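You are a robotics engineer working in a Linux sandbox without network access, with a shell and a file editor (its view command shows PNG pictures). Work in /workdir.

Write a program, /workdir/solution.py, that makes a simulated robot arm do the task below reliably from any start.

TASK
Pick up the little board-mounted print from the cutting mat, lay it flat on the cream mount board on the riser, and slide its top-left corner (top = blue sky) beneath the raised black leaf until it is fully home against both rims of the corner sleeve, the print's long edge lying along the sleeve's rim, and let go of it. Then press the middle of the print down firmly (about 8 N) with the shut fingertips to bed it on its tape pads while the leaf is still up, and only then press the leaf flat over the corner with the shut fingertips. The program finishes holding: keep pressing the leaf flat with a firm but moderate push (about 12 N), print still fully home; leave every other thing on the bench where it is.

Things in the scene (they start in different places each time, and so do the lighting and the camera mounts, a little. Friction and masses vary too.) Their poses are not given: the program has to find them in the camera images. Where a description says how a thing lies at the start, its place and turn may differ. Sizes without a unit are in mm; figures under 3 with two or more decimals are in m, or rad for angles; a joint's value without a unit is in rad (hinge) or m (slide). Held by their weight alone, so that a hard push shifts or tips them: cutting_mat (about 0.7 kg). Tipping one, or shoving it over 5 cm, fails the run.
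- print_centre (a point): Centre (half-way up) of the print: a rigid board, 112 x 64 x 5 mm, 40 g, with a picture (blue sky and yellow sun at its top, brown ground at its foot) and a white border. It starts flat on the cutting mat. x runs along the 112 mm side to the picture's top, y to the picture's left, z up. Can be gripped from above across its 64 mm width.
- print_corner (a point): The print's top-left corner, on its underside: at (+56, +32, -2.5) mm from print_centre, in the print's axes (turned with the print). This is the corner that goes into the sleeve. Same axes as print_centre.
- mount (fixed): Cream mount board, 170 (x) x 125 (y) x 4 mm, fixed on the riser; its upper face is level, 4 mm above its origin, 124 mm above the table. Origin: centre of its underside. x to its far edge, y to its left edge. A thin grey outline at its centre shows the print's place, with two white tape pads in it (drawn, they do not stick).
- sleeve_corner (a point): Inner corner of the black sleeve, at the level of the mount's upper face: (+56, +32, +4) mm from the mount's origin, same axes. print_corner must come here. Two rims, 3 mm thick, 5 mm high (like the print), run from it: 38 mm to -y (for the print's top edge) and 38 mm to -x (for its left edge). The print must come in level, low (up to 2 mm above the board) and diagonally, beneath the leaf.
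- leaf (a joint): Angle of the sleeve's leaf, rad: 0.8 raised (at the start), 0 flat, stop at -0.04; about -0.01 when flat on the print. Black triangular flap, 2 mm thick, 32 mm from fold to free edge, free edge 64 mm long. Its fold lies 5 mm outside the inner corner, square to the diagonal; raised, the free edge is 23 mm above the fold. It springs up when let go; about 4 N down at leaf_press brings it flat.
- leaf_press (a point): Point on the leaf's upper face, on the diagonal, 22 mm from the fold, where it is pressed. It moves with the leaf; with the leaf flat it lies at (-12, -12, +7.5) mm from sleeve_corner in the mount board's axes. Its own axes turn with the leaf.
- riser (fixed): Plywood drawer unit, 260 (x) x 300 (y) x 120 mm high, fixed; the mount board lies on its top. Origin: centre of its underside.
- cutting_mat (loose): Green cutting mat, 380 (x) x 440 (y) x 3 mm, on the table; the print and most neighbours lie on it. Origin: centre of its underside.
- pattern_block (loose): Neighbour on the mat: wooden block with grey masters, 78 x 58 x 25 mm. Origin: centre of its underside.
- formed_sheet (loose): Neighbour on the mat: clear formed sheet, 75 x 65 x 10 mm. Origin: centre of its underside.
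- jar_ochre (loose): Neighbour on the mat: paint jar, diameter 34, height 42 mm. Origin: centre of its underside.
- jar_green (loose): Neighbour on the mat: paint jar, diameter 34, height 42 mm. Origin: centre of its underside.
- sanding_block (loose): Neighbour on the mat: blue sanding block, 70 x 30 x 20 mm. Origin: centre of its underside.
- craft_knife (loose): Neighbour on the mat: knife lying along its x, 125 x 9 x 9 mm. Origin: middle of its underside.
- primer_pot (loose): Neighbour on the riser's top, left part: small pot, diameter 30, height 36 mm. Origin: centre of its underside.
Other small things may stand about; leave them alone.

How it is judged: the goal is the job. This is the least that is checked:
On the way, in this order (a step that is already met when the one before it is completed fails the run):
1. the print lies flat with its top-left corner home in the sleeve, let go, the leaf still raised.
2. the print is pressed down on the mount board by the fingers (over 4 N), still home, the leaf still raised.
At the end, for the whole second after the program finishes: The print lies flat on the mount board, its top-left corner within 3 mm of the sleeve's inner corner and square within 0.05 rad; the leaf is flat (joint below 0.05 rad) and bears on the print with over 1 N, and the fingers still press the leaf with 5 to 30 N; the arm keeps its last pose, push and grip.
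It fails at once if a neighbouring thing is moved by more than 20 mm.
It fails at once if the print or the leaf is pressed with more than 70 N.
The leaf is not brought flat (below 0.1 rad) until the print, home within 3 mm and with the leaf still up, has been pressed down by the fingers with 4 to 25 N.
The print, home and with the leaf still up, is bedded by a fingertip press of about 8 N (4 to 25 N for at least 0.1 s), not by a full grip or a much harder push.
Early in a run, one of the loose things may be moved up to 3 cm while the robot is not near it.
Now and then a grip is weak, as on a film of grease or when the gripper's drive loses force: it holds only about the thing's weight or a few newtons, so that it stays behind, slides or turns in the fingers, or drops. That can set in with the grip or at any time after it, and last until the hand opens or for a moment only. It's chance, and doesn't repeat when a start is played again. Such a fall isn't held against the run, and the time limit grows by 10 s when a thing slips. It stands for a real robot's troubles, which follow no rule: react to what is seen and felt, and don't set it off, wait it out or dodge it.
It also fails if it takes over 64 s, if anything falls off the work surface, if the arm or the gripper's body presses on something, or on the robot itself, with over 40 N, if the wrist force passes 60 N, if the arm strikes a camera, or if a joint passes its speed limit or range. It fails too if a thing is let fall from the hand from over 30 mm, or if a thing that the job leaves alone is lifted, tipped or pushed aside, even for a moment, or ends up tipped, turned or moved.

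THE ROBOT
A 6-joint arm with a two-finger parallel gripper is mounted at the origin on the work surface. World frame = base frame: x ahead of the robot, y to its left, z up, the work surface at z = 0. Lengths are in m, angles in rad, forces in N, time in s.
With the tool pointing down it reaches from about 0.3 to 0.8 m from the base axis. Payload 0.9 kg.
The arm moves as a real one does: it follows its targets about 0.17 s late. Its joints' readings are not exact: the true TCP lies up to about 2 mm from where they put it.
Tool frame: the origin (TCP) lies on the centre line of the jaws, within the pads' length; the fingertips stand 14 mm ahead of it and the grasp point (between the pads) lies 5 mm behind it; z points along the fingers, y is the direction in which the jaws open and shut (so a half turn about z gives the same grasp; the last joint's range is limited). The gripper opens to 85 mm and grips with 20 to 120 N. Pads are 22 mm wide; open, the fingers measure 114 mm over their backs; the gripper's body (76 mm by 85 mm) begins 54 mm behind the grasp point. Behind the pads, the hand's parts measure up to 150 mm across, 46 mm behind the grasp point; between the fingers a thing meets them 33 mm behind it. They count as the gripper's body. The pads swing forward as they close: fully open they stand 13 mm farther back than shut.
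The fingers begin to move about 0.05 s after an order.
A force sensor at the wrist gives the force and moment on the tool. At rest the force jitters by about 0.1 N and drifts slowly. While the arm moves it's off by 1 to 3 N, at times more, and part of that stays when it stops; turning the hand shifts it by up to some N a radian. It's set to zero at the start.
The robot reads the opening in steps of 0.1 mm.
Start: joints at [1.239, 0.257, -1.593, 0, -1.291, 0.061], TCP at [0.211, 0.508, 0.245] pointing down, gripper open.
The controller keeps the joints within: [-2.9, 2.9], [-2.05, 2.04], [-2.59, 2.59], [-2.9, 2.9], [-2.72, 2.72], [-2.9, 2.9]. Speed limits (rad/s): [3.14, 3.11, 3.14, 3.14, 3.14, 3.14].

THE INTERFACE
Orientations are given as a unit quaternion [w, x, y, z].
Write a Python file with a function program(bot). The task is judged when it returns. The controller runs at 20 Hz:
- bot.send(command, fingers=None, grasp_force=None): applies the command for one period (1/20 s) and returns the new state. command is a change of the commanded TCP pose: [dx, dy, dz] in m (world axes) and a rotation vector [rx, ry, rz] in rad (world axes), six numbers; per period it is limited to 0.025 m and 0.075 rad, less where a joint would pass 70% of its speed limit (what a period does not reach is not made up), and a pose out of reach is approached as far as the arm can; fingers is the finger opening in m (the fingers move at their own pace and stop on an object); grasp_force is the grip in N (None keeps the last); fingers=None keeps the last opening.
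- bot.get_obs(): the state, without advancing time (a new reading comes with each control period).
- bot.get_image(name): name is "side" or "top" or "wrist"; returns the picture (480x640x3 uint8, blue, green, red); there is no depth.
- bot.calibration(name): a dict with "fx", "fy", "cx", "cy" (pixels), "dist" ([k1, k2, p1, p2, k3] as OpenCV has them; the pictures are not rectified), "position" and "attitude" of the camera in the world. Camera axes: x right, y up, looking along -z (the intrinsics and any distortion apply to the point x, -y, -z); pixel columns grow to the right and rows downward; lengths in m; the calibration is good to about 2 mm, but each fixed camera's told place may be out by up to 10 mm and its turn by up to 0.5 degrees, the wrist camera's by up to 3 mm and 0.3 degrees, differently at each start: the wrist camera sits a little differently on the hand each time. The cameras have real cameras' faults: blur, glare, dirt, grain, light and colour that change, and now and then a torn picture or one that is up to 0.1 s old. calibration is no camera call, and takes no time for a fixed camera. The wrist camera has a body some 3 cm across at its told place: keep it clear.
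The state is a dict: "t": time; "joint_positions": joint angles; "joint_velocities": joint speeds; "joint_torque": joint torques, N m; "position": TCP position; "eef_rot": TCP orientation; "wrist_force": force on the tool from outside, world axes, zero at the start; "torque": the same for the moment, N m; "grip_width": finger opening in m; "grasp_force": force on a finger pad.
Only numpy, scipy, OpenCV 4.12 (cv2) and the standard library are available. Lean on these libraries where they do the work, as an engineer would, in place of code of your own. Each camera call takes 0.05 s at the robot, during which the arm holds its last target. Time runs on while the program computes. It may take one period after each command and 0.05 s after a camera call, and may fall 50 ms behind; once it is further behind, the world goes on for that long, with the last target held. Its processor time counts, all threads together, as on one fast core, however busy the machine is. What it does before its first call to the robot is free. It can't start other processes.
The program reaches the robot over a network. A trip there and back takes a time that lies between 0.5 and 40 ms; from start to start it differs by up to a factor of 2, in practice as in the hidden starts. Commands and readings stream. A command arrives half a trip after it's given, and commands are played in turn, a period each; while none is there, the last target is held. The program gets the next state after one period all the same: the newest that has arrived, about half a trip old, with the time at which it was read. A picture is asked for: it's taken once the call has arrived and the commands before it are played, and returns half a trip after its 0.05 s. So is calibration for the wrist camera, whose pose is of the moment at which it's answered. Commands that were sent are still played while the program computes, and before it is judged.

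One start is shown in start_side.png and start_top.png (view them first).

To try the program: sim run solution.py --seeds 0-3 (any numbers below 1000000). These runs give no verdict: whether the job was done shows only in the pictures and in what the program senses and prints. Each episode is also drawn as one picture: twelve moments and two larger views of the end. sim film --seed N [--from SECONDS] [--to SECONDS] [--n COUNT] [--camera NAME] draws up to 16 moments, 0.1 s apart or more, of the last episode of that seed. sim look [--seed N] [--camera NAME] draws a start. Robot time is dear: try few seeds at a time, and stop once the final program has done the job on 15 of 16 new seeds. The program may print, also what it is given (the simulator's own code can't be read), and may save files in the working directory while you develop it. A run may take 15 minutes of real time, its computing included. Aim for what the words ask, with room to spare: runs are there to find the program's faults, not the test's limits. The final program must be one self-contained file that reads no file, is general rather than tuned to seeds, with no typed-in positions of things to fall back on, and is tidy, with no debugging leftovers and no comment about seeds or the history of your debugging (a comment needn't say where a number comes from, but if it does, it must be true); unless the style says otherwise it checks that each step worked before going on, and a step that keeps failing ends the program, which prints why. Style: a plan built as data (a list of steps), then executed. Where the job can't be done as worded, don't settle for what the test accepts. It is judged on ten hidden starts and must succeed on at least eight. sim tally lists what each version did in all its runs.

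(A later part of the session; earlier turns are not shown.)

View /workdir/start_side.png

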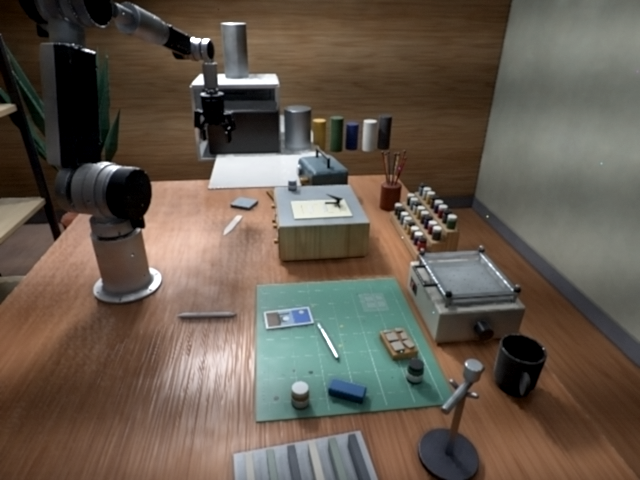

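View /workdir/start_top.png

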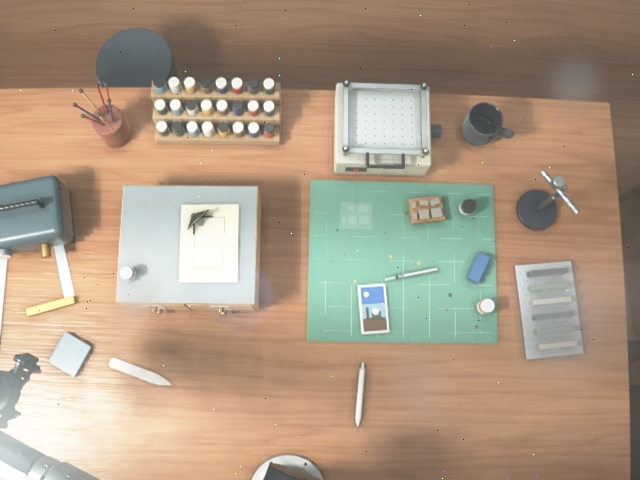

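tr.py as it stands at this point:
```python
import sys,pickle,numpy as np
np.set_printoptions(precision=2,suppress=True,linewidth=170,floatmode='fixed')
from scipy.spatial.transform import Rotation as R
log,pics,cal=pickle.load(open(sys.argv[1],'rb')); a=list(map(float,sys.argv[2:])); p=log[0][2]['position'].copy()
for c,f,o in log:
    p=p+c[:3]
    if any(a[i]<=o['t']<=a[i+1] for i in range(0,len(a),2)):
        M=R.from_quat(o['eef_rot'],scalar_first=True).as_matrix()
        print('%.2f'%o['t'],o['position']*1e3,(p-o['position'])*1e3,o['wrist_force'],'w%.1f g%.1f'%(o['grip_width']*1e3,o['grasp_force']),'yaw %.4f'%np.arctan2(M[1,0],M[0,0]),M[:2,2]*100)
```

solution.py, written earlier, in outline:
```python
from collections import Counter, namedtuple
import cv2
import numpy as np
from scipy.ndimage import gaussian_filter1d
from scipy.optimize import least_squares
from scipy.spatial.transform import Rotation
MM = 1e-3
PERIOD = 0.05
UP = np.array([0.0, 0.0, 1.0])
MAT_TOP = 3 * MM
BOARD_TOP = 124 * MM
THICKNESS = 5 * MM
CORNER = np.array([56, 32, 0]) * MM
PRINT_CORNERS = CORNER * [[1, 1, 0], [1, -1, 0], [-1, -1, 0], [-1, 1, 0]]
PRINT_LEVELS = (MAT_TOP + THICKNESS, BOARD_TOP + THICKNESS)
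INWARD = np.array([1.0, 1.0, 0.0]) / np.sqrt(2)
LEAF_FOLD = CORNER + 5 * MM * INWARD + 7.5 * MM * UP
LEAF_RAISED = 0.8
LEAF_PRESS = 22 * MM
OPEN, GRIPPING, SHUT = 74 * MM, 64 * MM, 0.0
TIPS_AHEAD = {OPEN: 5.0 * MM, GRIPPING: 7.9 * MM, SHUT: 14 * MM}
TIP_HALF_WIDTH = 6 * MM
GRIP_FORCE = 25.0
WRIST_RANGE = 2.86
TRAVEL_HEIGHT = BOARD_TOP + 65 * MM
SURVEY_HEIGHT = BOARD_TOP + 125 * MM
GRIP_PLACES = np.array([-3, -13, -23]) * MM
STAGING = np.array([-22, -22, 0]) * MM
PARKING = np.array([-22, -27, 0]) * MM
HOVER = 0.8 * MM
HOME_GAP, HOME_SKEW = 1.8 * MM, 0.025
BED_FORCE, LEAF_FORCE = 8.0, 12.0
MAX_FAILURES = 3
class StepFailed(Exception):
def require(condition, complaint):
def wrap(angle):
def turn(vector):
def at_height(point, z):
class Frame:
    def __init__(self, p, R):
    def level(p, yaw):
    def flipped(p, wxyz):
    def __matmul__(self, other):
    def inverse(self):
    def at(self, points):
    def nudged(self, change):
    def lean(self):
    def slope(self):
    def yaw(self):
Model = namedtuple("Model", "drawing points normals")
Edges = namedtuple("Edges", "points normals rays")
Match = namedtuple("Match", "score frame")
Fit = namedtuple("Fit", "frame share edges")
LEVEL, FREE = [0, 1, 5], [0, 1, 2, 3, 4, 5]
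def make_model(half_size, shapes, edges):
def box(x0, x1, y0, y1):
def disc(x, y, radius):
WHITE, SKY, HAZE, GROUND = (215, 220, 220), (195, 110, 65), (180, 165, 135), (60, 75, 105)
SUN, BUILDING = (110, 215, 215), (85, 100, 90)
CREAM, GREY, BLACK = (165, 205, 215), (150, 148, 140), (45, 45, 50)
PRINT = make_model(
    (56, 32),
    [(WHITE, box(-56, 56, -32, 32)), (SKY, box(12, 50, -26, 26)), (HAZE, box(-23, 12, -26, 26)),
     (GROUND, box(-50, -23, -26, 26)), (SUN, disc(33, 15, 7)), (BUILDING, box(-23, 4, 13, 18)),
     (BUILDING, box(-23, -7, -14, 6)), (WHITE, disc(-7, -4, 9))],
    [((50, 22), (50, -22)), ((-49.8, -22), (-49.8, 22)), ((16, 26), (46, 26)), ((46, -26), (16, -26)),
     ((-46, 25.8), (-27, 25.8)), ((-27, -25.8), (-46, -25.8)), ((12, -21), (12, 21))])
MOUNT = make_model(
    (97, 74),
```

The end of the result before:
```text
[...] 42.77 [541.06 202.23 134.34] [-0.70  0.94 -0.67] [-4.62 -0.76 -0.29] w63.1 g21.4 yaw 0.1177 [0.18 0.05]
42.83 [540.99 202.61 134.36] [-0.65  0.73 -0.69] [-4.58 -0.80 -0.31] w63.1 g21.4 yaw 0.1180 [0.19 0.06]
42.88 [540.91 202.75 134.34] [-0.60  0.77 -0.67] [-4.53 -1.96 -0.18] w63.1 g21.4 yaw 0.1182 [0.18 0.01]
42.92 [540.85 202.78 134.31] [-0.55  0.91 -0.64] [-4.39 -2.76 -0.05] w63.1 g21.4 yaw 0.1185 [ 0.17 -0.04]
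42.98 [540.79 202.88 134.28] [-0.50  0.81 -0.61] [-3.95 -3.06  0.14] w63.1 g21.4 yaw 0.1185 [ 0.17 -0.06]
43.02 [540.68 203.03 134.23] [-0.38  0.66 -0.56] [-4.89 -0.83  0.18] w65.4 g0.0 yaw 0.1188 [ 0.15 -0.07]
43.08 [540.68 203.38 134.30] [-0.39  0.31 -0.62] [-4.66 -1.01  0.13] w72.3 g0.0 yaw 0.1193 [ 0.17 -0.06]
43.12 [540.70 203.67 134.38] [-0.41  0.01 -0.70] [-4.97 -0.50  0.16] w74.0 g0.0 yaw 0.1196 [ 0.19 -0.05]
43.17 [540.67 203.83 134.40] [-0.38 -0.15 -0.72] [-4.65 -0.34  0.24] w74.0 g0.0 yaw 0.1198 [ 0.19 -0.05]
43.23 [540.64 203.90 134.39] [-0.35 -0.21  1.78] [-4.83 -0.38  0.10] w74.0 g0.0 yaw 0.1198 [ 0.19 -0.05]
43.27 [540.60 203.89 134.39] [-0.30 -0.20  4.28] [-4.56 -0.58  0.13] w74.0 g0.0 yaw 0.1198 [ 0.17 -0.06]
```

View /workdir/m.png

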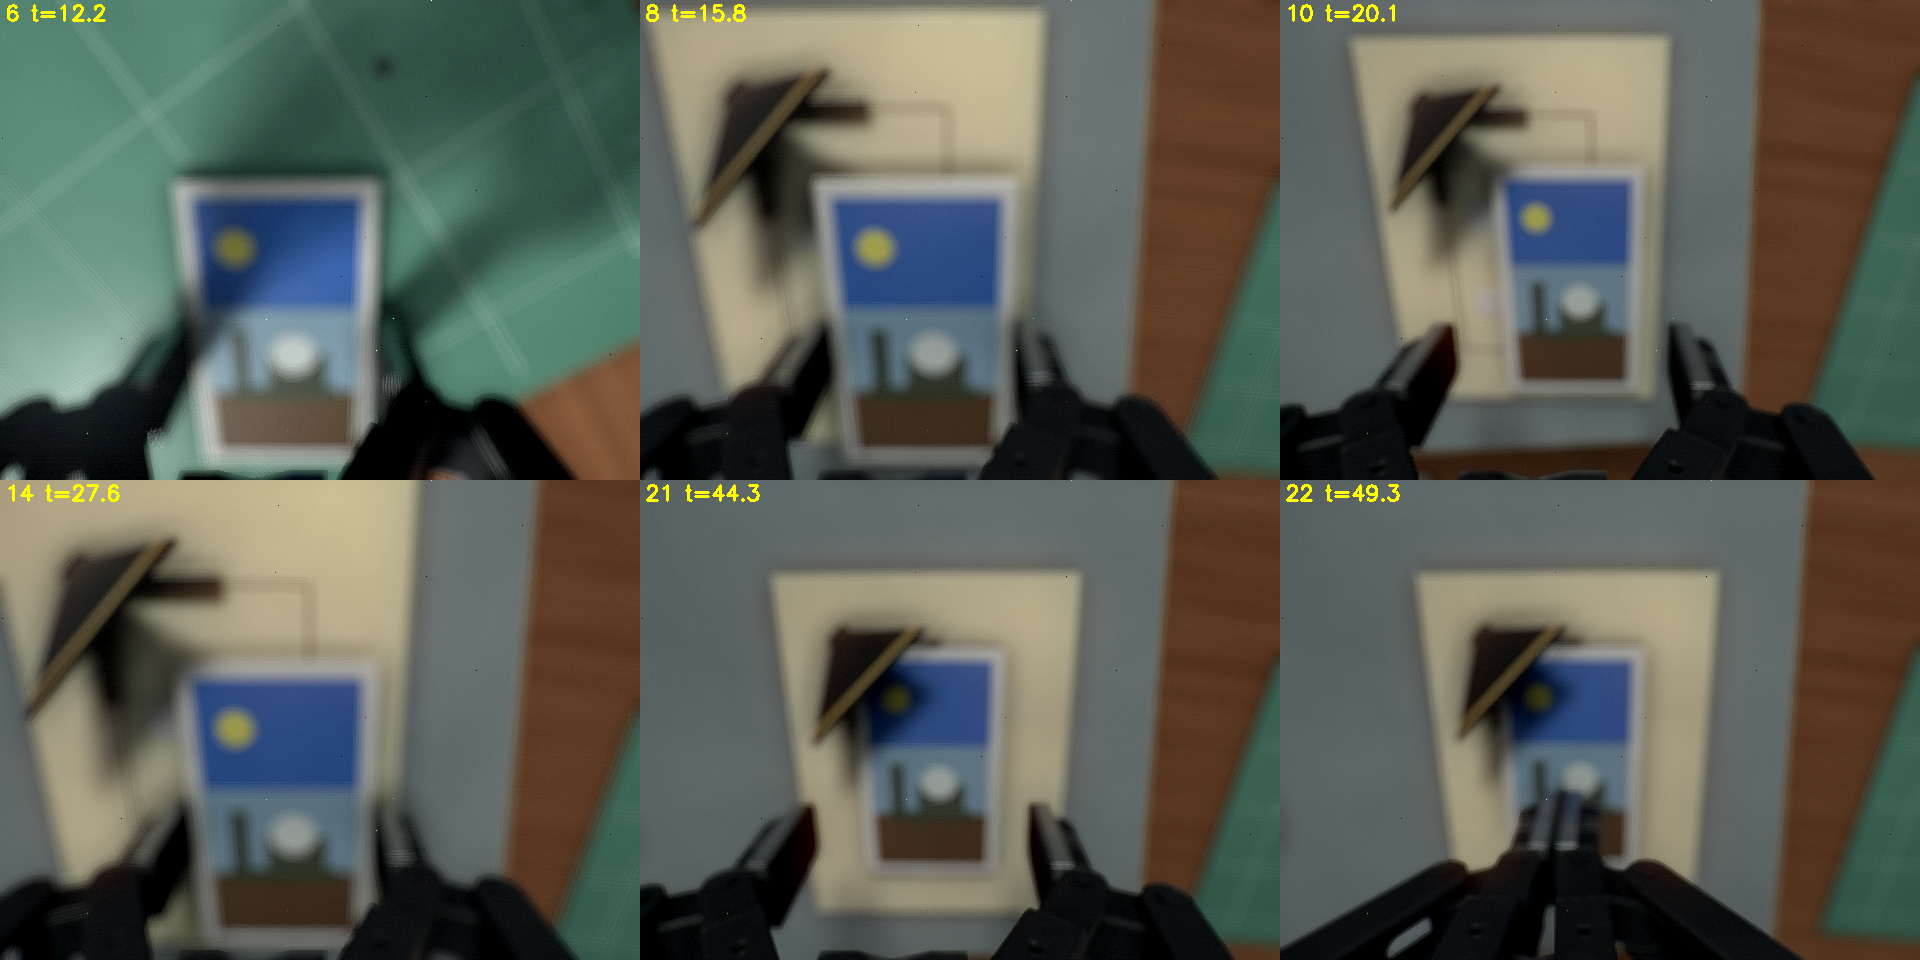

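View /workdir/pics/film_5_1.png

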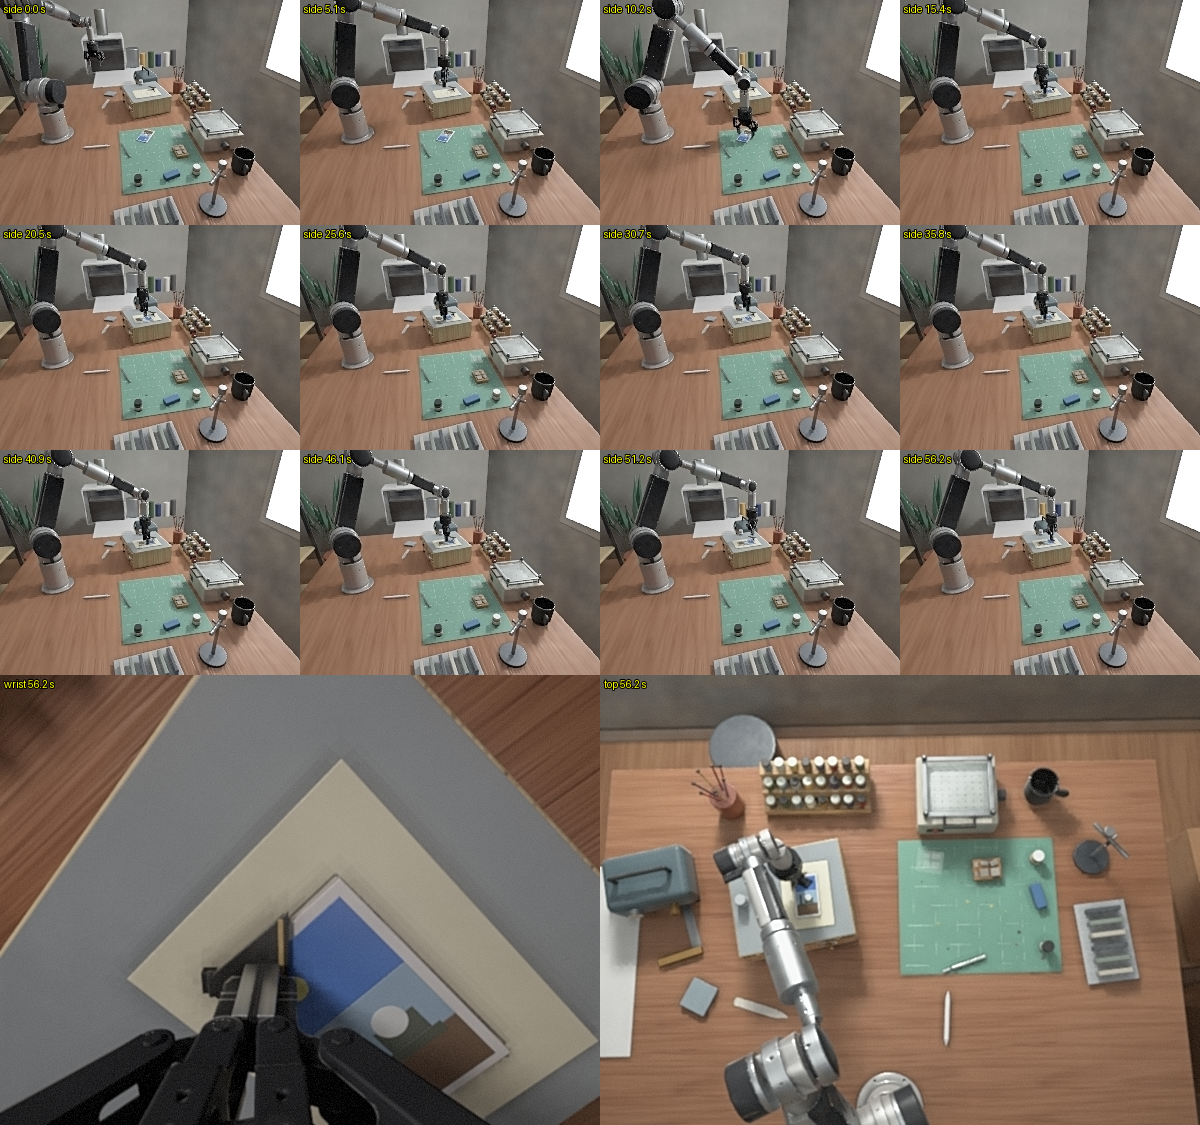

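```bash
cd /workdir; python3 tr.py d/run_21373531.pkl 10.6 12.2 46.8 48.4 52.3 55| cut -c1-95 | awk 'NR%2'; cat > t2.py <<'E'
from solution import *
import pickle
log,pics,cal=pickle.load(open('d/run_21373531.pkl','rb'))
def H(o): return Frame.flipped(o['position'],o['eef_rot'])
c=cal['wrist']; seat=H(log[0][2]).inverse()@Frame.flipped(c['position'],c['attitude']); seat.p+=np.array([1.41,-1.91,.68])*MM
I=[]
for i,f in ((6,Frame.level([.4837,-.1104,.008],-2.145)),(14,Frame.level([.5203,.178,.129],.126)),(21,Frame.level([.541,.2019,.129],.123)),(22,Frame.level([.541,.2019,.129],.123))):
    v=View(pics[i][1],c,H(pics[i][2])@seat); im=v.plane(f,.09,.0002)
    im=cv2.convertScaleAbs(im,alpha=1.4)
    for hx,hy in((50,26),(85,62.5)): cv2.rectangle(im,(450-hx*5,int(450-hy*5)),(450+hx*5,int(450+hy*5)),(0,0,255),1)
    e=find_edges(v,PRINT,f,.0025)
    for q in (f.inverse()@v.pose).at(e.rays): cv2.circle(im,(int(450+q[0]*5000),int(450+q[1]*5000)),2,(0,255,0),-1)
    I.append(im[110:790])
cv2.imwrite('m.png',np.vstack([np.hstack(I[:2]),np.hstack(I[2:])]))
E
python3 t2.py
```

View /workdir/m.png

```text
10.62 [ 485.50 -107.67   10.44] [-0.06 -0.30 -1.44] [-4.27  7.81  0.07] w74.0 g0.0 yaw -2.1452 
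10.72 [ 485.52 -107.68    9.96] [-0.09 -0.29 -1.46] [-4.60  7.63  0.19] w74.0 g0.0 yaw -2.1453 
10.82 [ 485.53 -107.69    9.47] [-0.10 -0.28 -1.47] [-4.55  7.84  0.12] w74.0 g0.0 yaw -2.1453 
10.92 [ 485.54 -107.68    8.98] [-0.11 -0.28 -1.48] [-4.28  7.83  0.21] w74.0 g0.0 yaw -2.1452 
11.02 [ 485.54 -107.68    8.48] [-0.11 -0.28 -1.48] [-4.41  7.76  0.21] w74.0 g0.0 yaw -2.1452 
11.12 [ 485.55 -107.68    7.98] [-0.12 -0.29 -1.48] [-4.34  7.78  0.10] w74.0 g0.0 yaw -2.1452 
11.22 [ 485.56 -107.69    7.70] [-0.13 -0.28  3.74] [-5.92  8.25  8.59] w74.0 g4.2 yaw -2.1452 
11.32 [ 485.57 -107.69    7.71] [-0.14 -0.28  3.73] [-5.92  8.20  8.56] w74.0 g4.2 yaw -2.1452 
11.42 [ 485.23 -107.63    7.85] [ 0.20 -0.33  3.59] [-4.13  7.72 -0.26] w74.0 g0.0 yaw -2.1452 
11.52 [ 484.61 -107.54    8.77] [ 0.82 -0.43  2.68] [-4.30  7.36 -0.01] w74.0 g0.0 yaw -2.1452 
11.62 [ 484.79 -107.57   10.00] [ 0.65 -0.40  1.44] [-4.82  7.60 -0.16] w74.0 g0.0 yaw -2.1452 
11.72 [ 484.95 -107.59   10.82] [ 0.48 -0.38  0.62] [-4.54  7.31 -0.09] w74.0 g0.0 yaw -2.1452 
11.82 [ 485.04 -107.61   11.27] [ 0.39 -0.36  0.17] [-4.59  7.62 -0.23] w74.0 g0.0 yaw -2.1453 
11.92 [ 485.06 -107.61   11.48] [ 0.37 -0.36 -0.04] [-4.65  7.58 -0.20] w74.0 g0.0 yaw -2.1452 
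12.02 [ 485.08 -107.61   11.60] [ 0.35 -0.35 -0.16] [-3.34  6.73 -0.41] w64.8 g0.0 yaw -2.1452 
12.12 [ 485.16 -107.63   11.97] [ 0.27 -0.34 -0.53] [-4.61  7.52  0.21] w62.8 g27.4 yaw -2.1452
46.86 [540.75 202.00 144.85] [-0.23  0.07 -1.09] [-4.41 -0.52  0.29] w0.0 g0.0 yaw 0.1184 [0.11
46.96 [540.74 202.01 144.56] [-0.22  0.07 -1.08] [-4.57 -0.38  0.41] w0.0 g0.0 yaw 0.1184 [0.11
47.06 [540.74 202.02 144.27] [-0.22  0.06 -1.08] [-4.48 -0.45  0.42] w0.0 g0.0 yaw 0.1184 [0.11
47.16 [540.75 202.01 143.99] [-0.23  0.06 -1.08] [-4.46 -0.48  0.30] w0.0 g0.0 yaw 0.1184 [0.11
47.26 [540.75 202.01 143.70] [-0.23  0.07 -1.08] [-4.47 -0.51  0.38] w0.0 g0.0 yaw 0.1184 [0.11
47.36 [540.72 202.10 143.42] [-0.20 -0.02 -1.08] [-4.59 -0.63  0.36] w0.0 g0.0 yaw 0.1185 [0.11
47.46 [540.65 202.28 143.12] [-0.13 -0.20 -1.07] [-4.50 -0.69  0.59] w0.0 g0.0 yaw 0.1188 [0.11
47.56 [540.62 202.35 142.84] [-0.10 -0.27 -1.07] [-4.28 -0.63  0.34] w0.0 g0.0 yaw 0.1190 [0.11
47.66 [540.61 202.36 142.56] [-0.09 -0.28 -1.08] [-4.43 -0.73  0.54] w0.0 g0.1 yaw 0.1190 [0.11
47.76 [540.63 202.37 142.54] [-0.11 -0.29 -1.30] [-4.99 -0.86  2.72] w0.0 g1.2 yaw 0.1190 [0.11
47.86 [540.71 202.40 142.54] [-0.19 -0.32 -1.49] [-5.64 -1.14  3.33] w0.0 g1.4 yaw 0.1190 [0.14
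47.96 [540.70 202.39 142.51] [-0.18 -0.32 -1.57] [-6.34 -1.18  7.47] w0.0 g3.6 yaw 0.1190 [0.13
48.06 [540.71 202.39 142.51] [-0.19 -0.31 -1.60] [-6.88 -1.43  7.84] w0.0 g3.7 yaw 0.1190 [0.14
48.16 [540.71 202.41 142.51] [-0.19 -0.33 -1.62] [-6.88 -1.38  7.79] w0.0 g3.7 yaw 0.1190 [0.14
48.26 [540.72 202.40 142.51] [-0.20 -0.32 -1.63] [-6.92 -1.39  7.89] w0.0 g3.7 yaw 0.1190 [0.14
48.36 [540.71 202.40 142.51] [-0.19 -0.32 -0.40] [-6.87 -1.33  7.90] w0.0 g3.7 yaw 0.1190 [0.14
52.38 [583.03 228.66 153.60] [-0.55 -1.17 -3.39] [-6.97  3.92  1.82] w-0.0 g0.8 yaw -0.6626 [ 0
52.48 [582.82 228.22 152.43] [-0.49 -0.93 -3.84] [-7.41  3.97  1.71] w-0.0 g0.9 yaw -0.6627 [ 0
52.58 [582.66 227.91 151.39] [-0.43 -0.75 -4.42] [-7.97  3.63  2.10] w-0.0 g0.9 yaw -0.6628 [ 0
52.68 [582.52 227.69 150.43] [-0.29 -0.54 -3.46] [-8.29  3.59  2.43] w-0.0 g1.0 yaw -0.6628 [0.
52.78 [582.48 227.56 149.90] [-0.25 -0.41 -2.94] [-8.53  3.59  2.40] w-0.0 g1.0 yaw -0.6629 [0.
52.88 [582.49 227.51 149.72] [-0.26 -0.35 -2.94] [-8.88  3.50  2.60] w-0.0 g1.1 yaw -0.6630 [0.
52.98 [582.46 227.44 149.12] [-0.23 -0.28 -2.70] [-8.64  3.07  2.90] w0.0 g1.1 yaw -0.6630 [0.2
53.08 [582.32 227.33 148.10] [-0.09 -0.17 -2.03] [-9.04  2.63  2.83] w0.0 g1.2 yaw -0.6631 [ 0.
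53.18 [582.25 227.23 147.30] [-0.02 -0.08 -1.59] [-8.86  2.01  3.15] w0.0 g1.3 yaw -0.6632 [ 0.
53.28 [582.19 227.20 146.71] [ 0.04 -0.04 -1.35] [-9.13  1.75  3.23] w0.0 g1.3 yaw -0.6631 [ 0.
53.38 [582.16 227.16 146.27] [ 0.07 -0.01 -1.24] [-9.45  1.28  3.28] w0.0 g1.4 yaw -0.6632 [ 0.
53.48 [582.12 227.15 145.83] [ 0.11  0.00 -1.14] [-9.76  0.95  3.46] w0.0 g1.4 yaw -0.6631 [ 0.
53.58 [582.21 227.18 145.50] [ 0.03 -0.02 -1.14] [-9.85  0.58  3.42] w0.0 g1.5 yaw -0.6632 [ 0.
53.68 [582.17 227.16 145.15] [ 0.06  0.00 -1.13] [-9.88  0.26  3.61] w0.0 g1.6 yaw -0.6632 [ 0.
53.78 [582.24 227.18 144.92] [-0.00 -0.02 -1.22] [-10.72   0.71   4.59] w-0.0 g2.1 yaw -0.6631 
53.88 [582.27 227.20 144.72] [-0.04 -0.04 -1.30] [-11.30   0.47   5.72] w-0.0 g2.7 yaw -0.6631 
53.98 [582.27 227.20 144.70] [-0.04 -0.04 -1.50] [-11.72   0.47   7.26] w-0.0 g3.4 yaw -0.6631 
54.08 [582.29 227.20 144.69] [-0.06 -0.04 -1.69] [-12.26   0.22   7.42] w-0.0 g3.5 yaw -0.6631 
54.18 [582.30 227.21 144.67] [-0.07 -0.05 -1.84] [-12.79   0.09   9.52] w-0.0 g4.6 yaw -0.6631 
54.28 [582.30 227.21 144.66] [-0.07 -0.05 -1.94] [-13.26   0.03   9.82] w-0.0 g4.7 yaw -0.6631 
54.38 [582.30 227.22 144.66] [-0.07 -0.06 -2.04] [-13.33  -0.01   9.85] w-0.0 g4.7 yaw -0.6631 
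54.48 [582.30 227.21 144.64] [-0.07 -0.05 -2.13] [-13.61  -0.06  11.30] w-0.0 g5.5 yaw -0.6631 
54.58 [582.31 227.21 144.64] [-0.08 -0.05 -2.17] [-13.76  -0.15  11.86] w-0.0 g5.8 yaw -0.6631 
54.68 [582.31 227.21 144.65] [-0.08 -0.05 -2.21] [-13.70  -0.10  11.77] w-0.0 g5.8 yaw -0.6631 
54.78 [582.31 227.21 144.64] [-0.08 -0.05 -2.23] [-13.72  -0.18  11.88] w-0.0 g5.8 yaw -0.6631 
54.88 [582.32 227.22 144.65] [-0.08 -0.06 -2.27] [-14.19  -0.23  12.06] w-0.0 g5.9 yaw -0.6631
```

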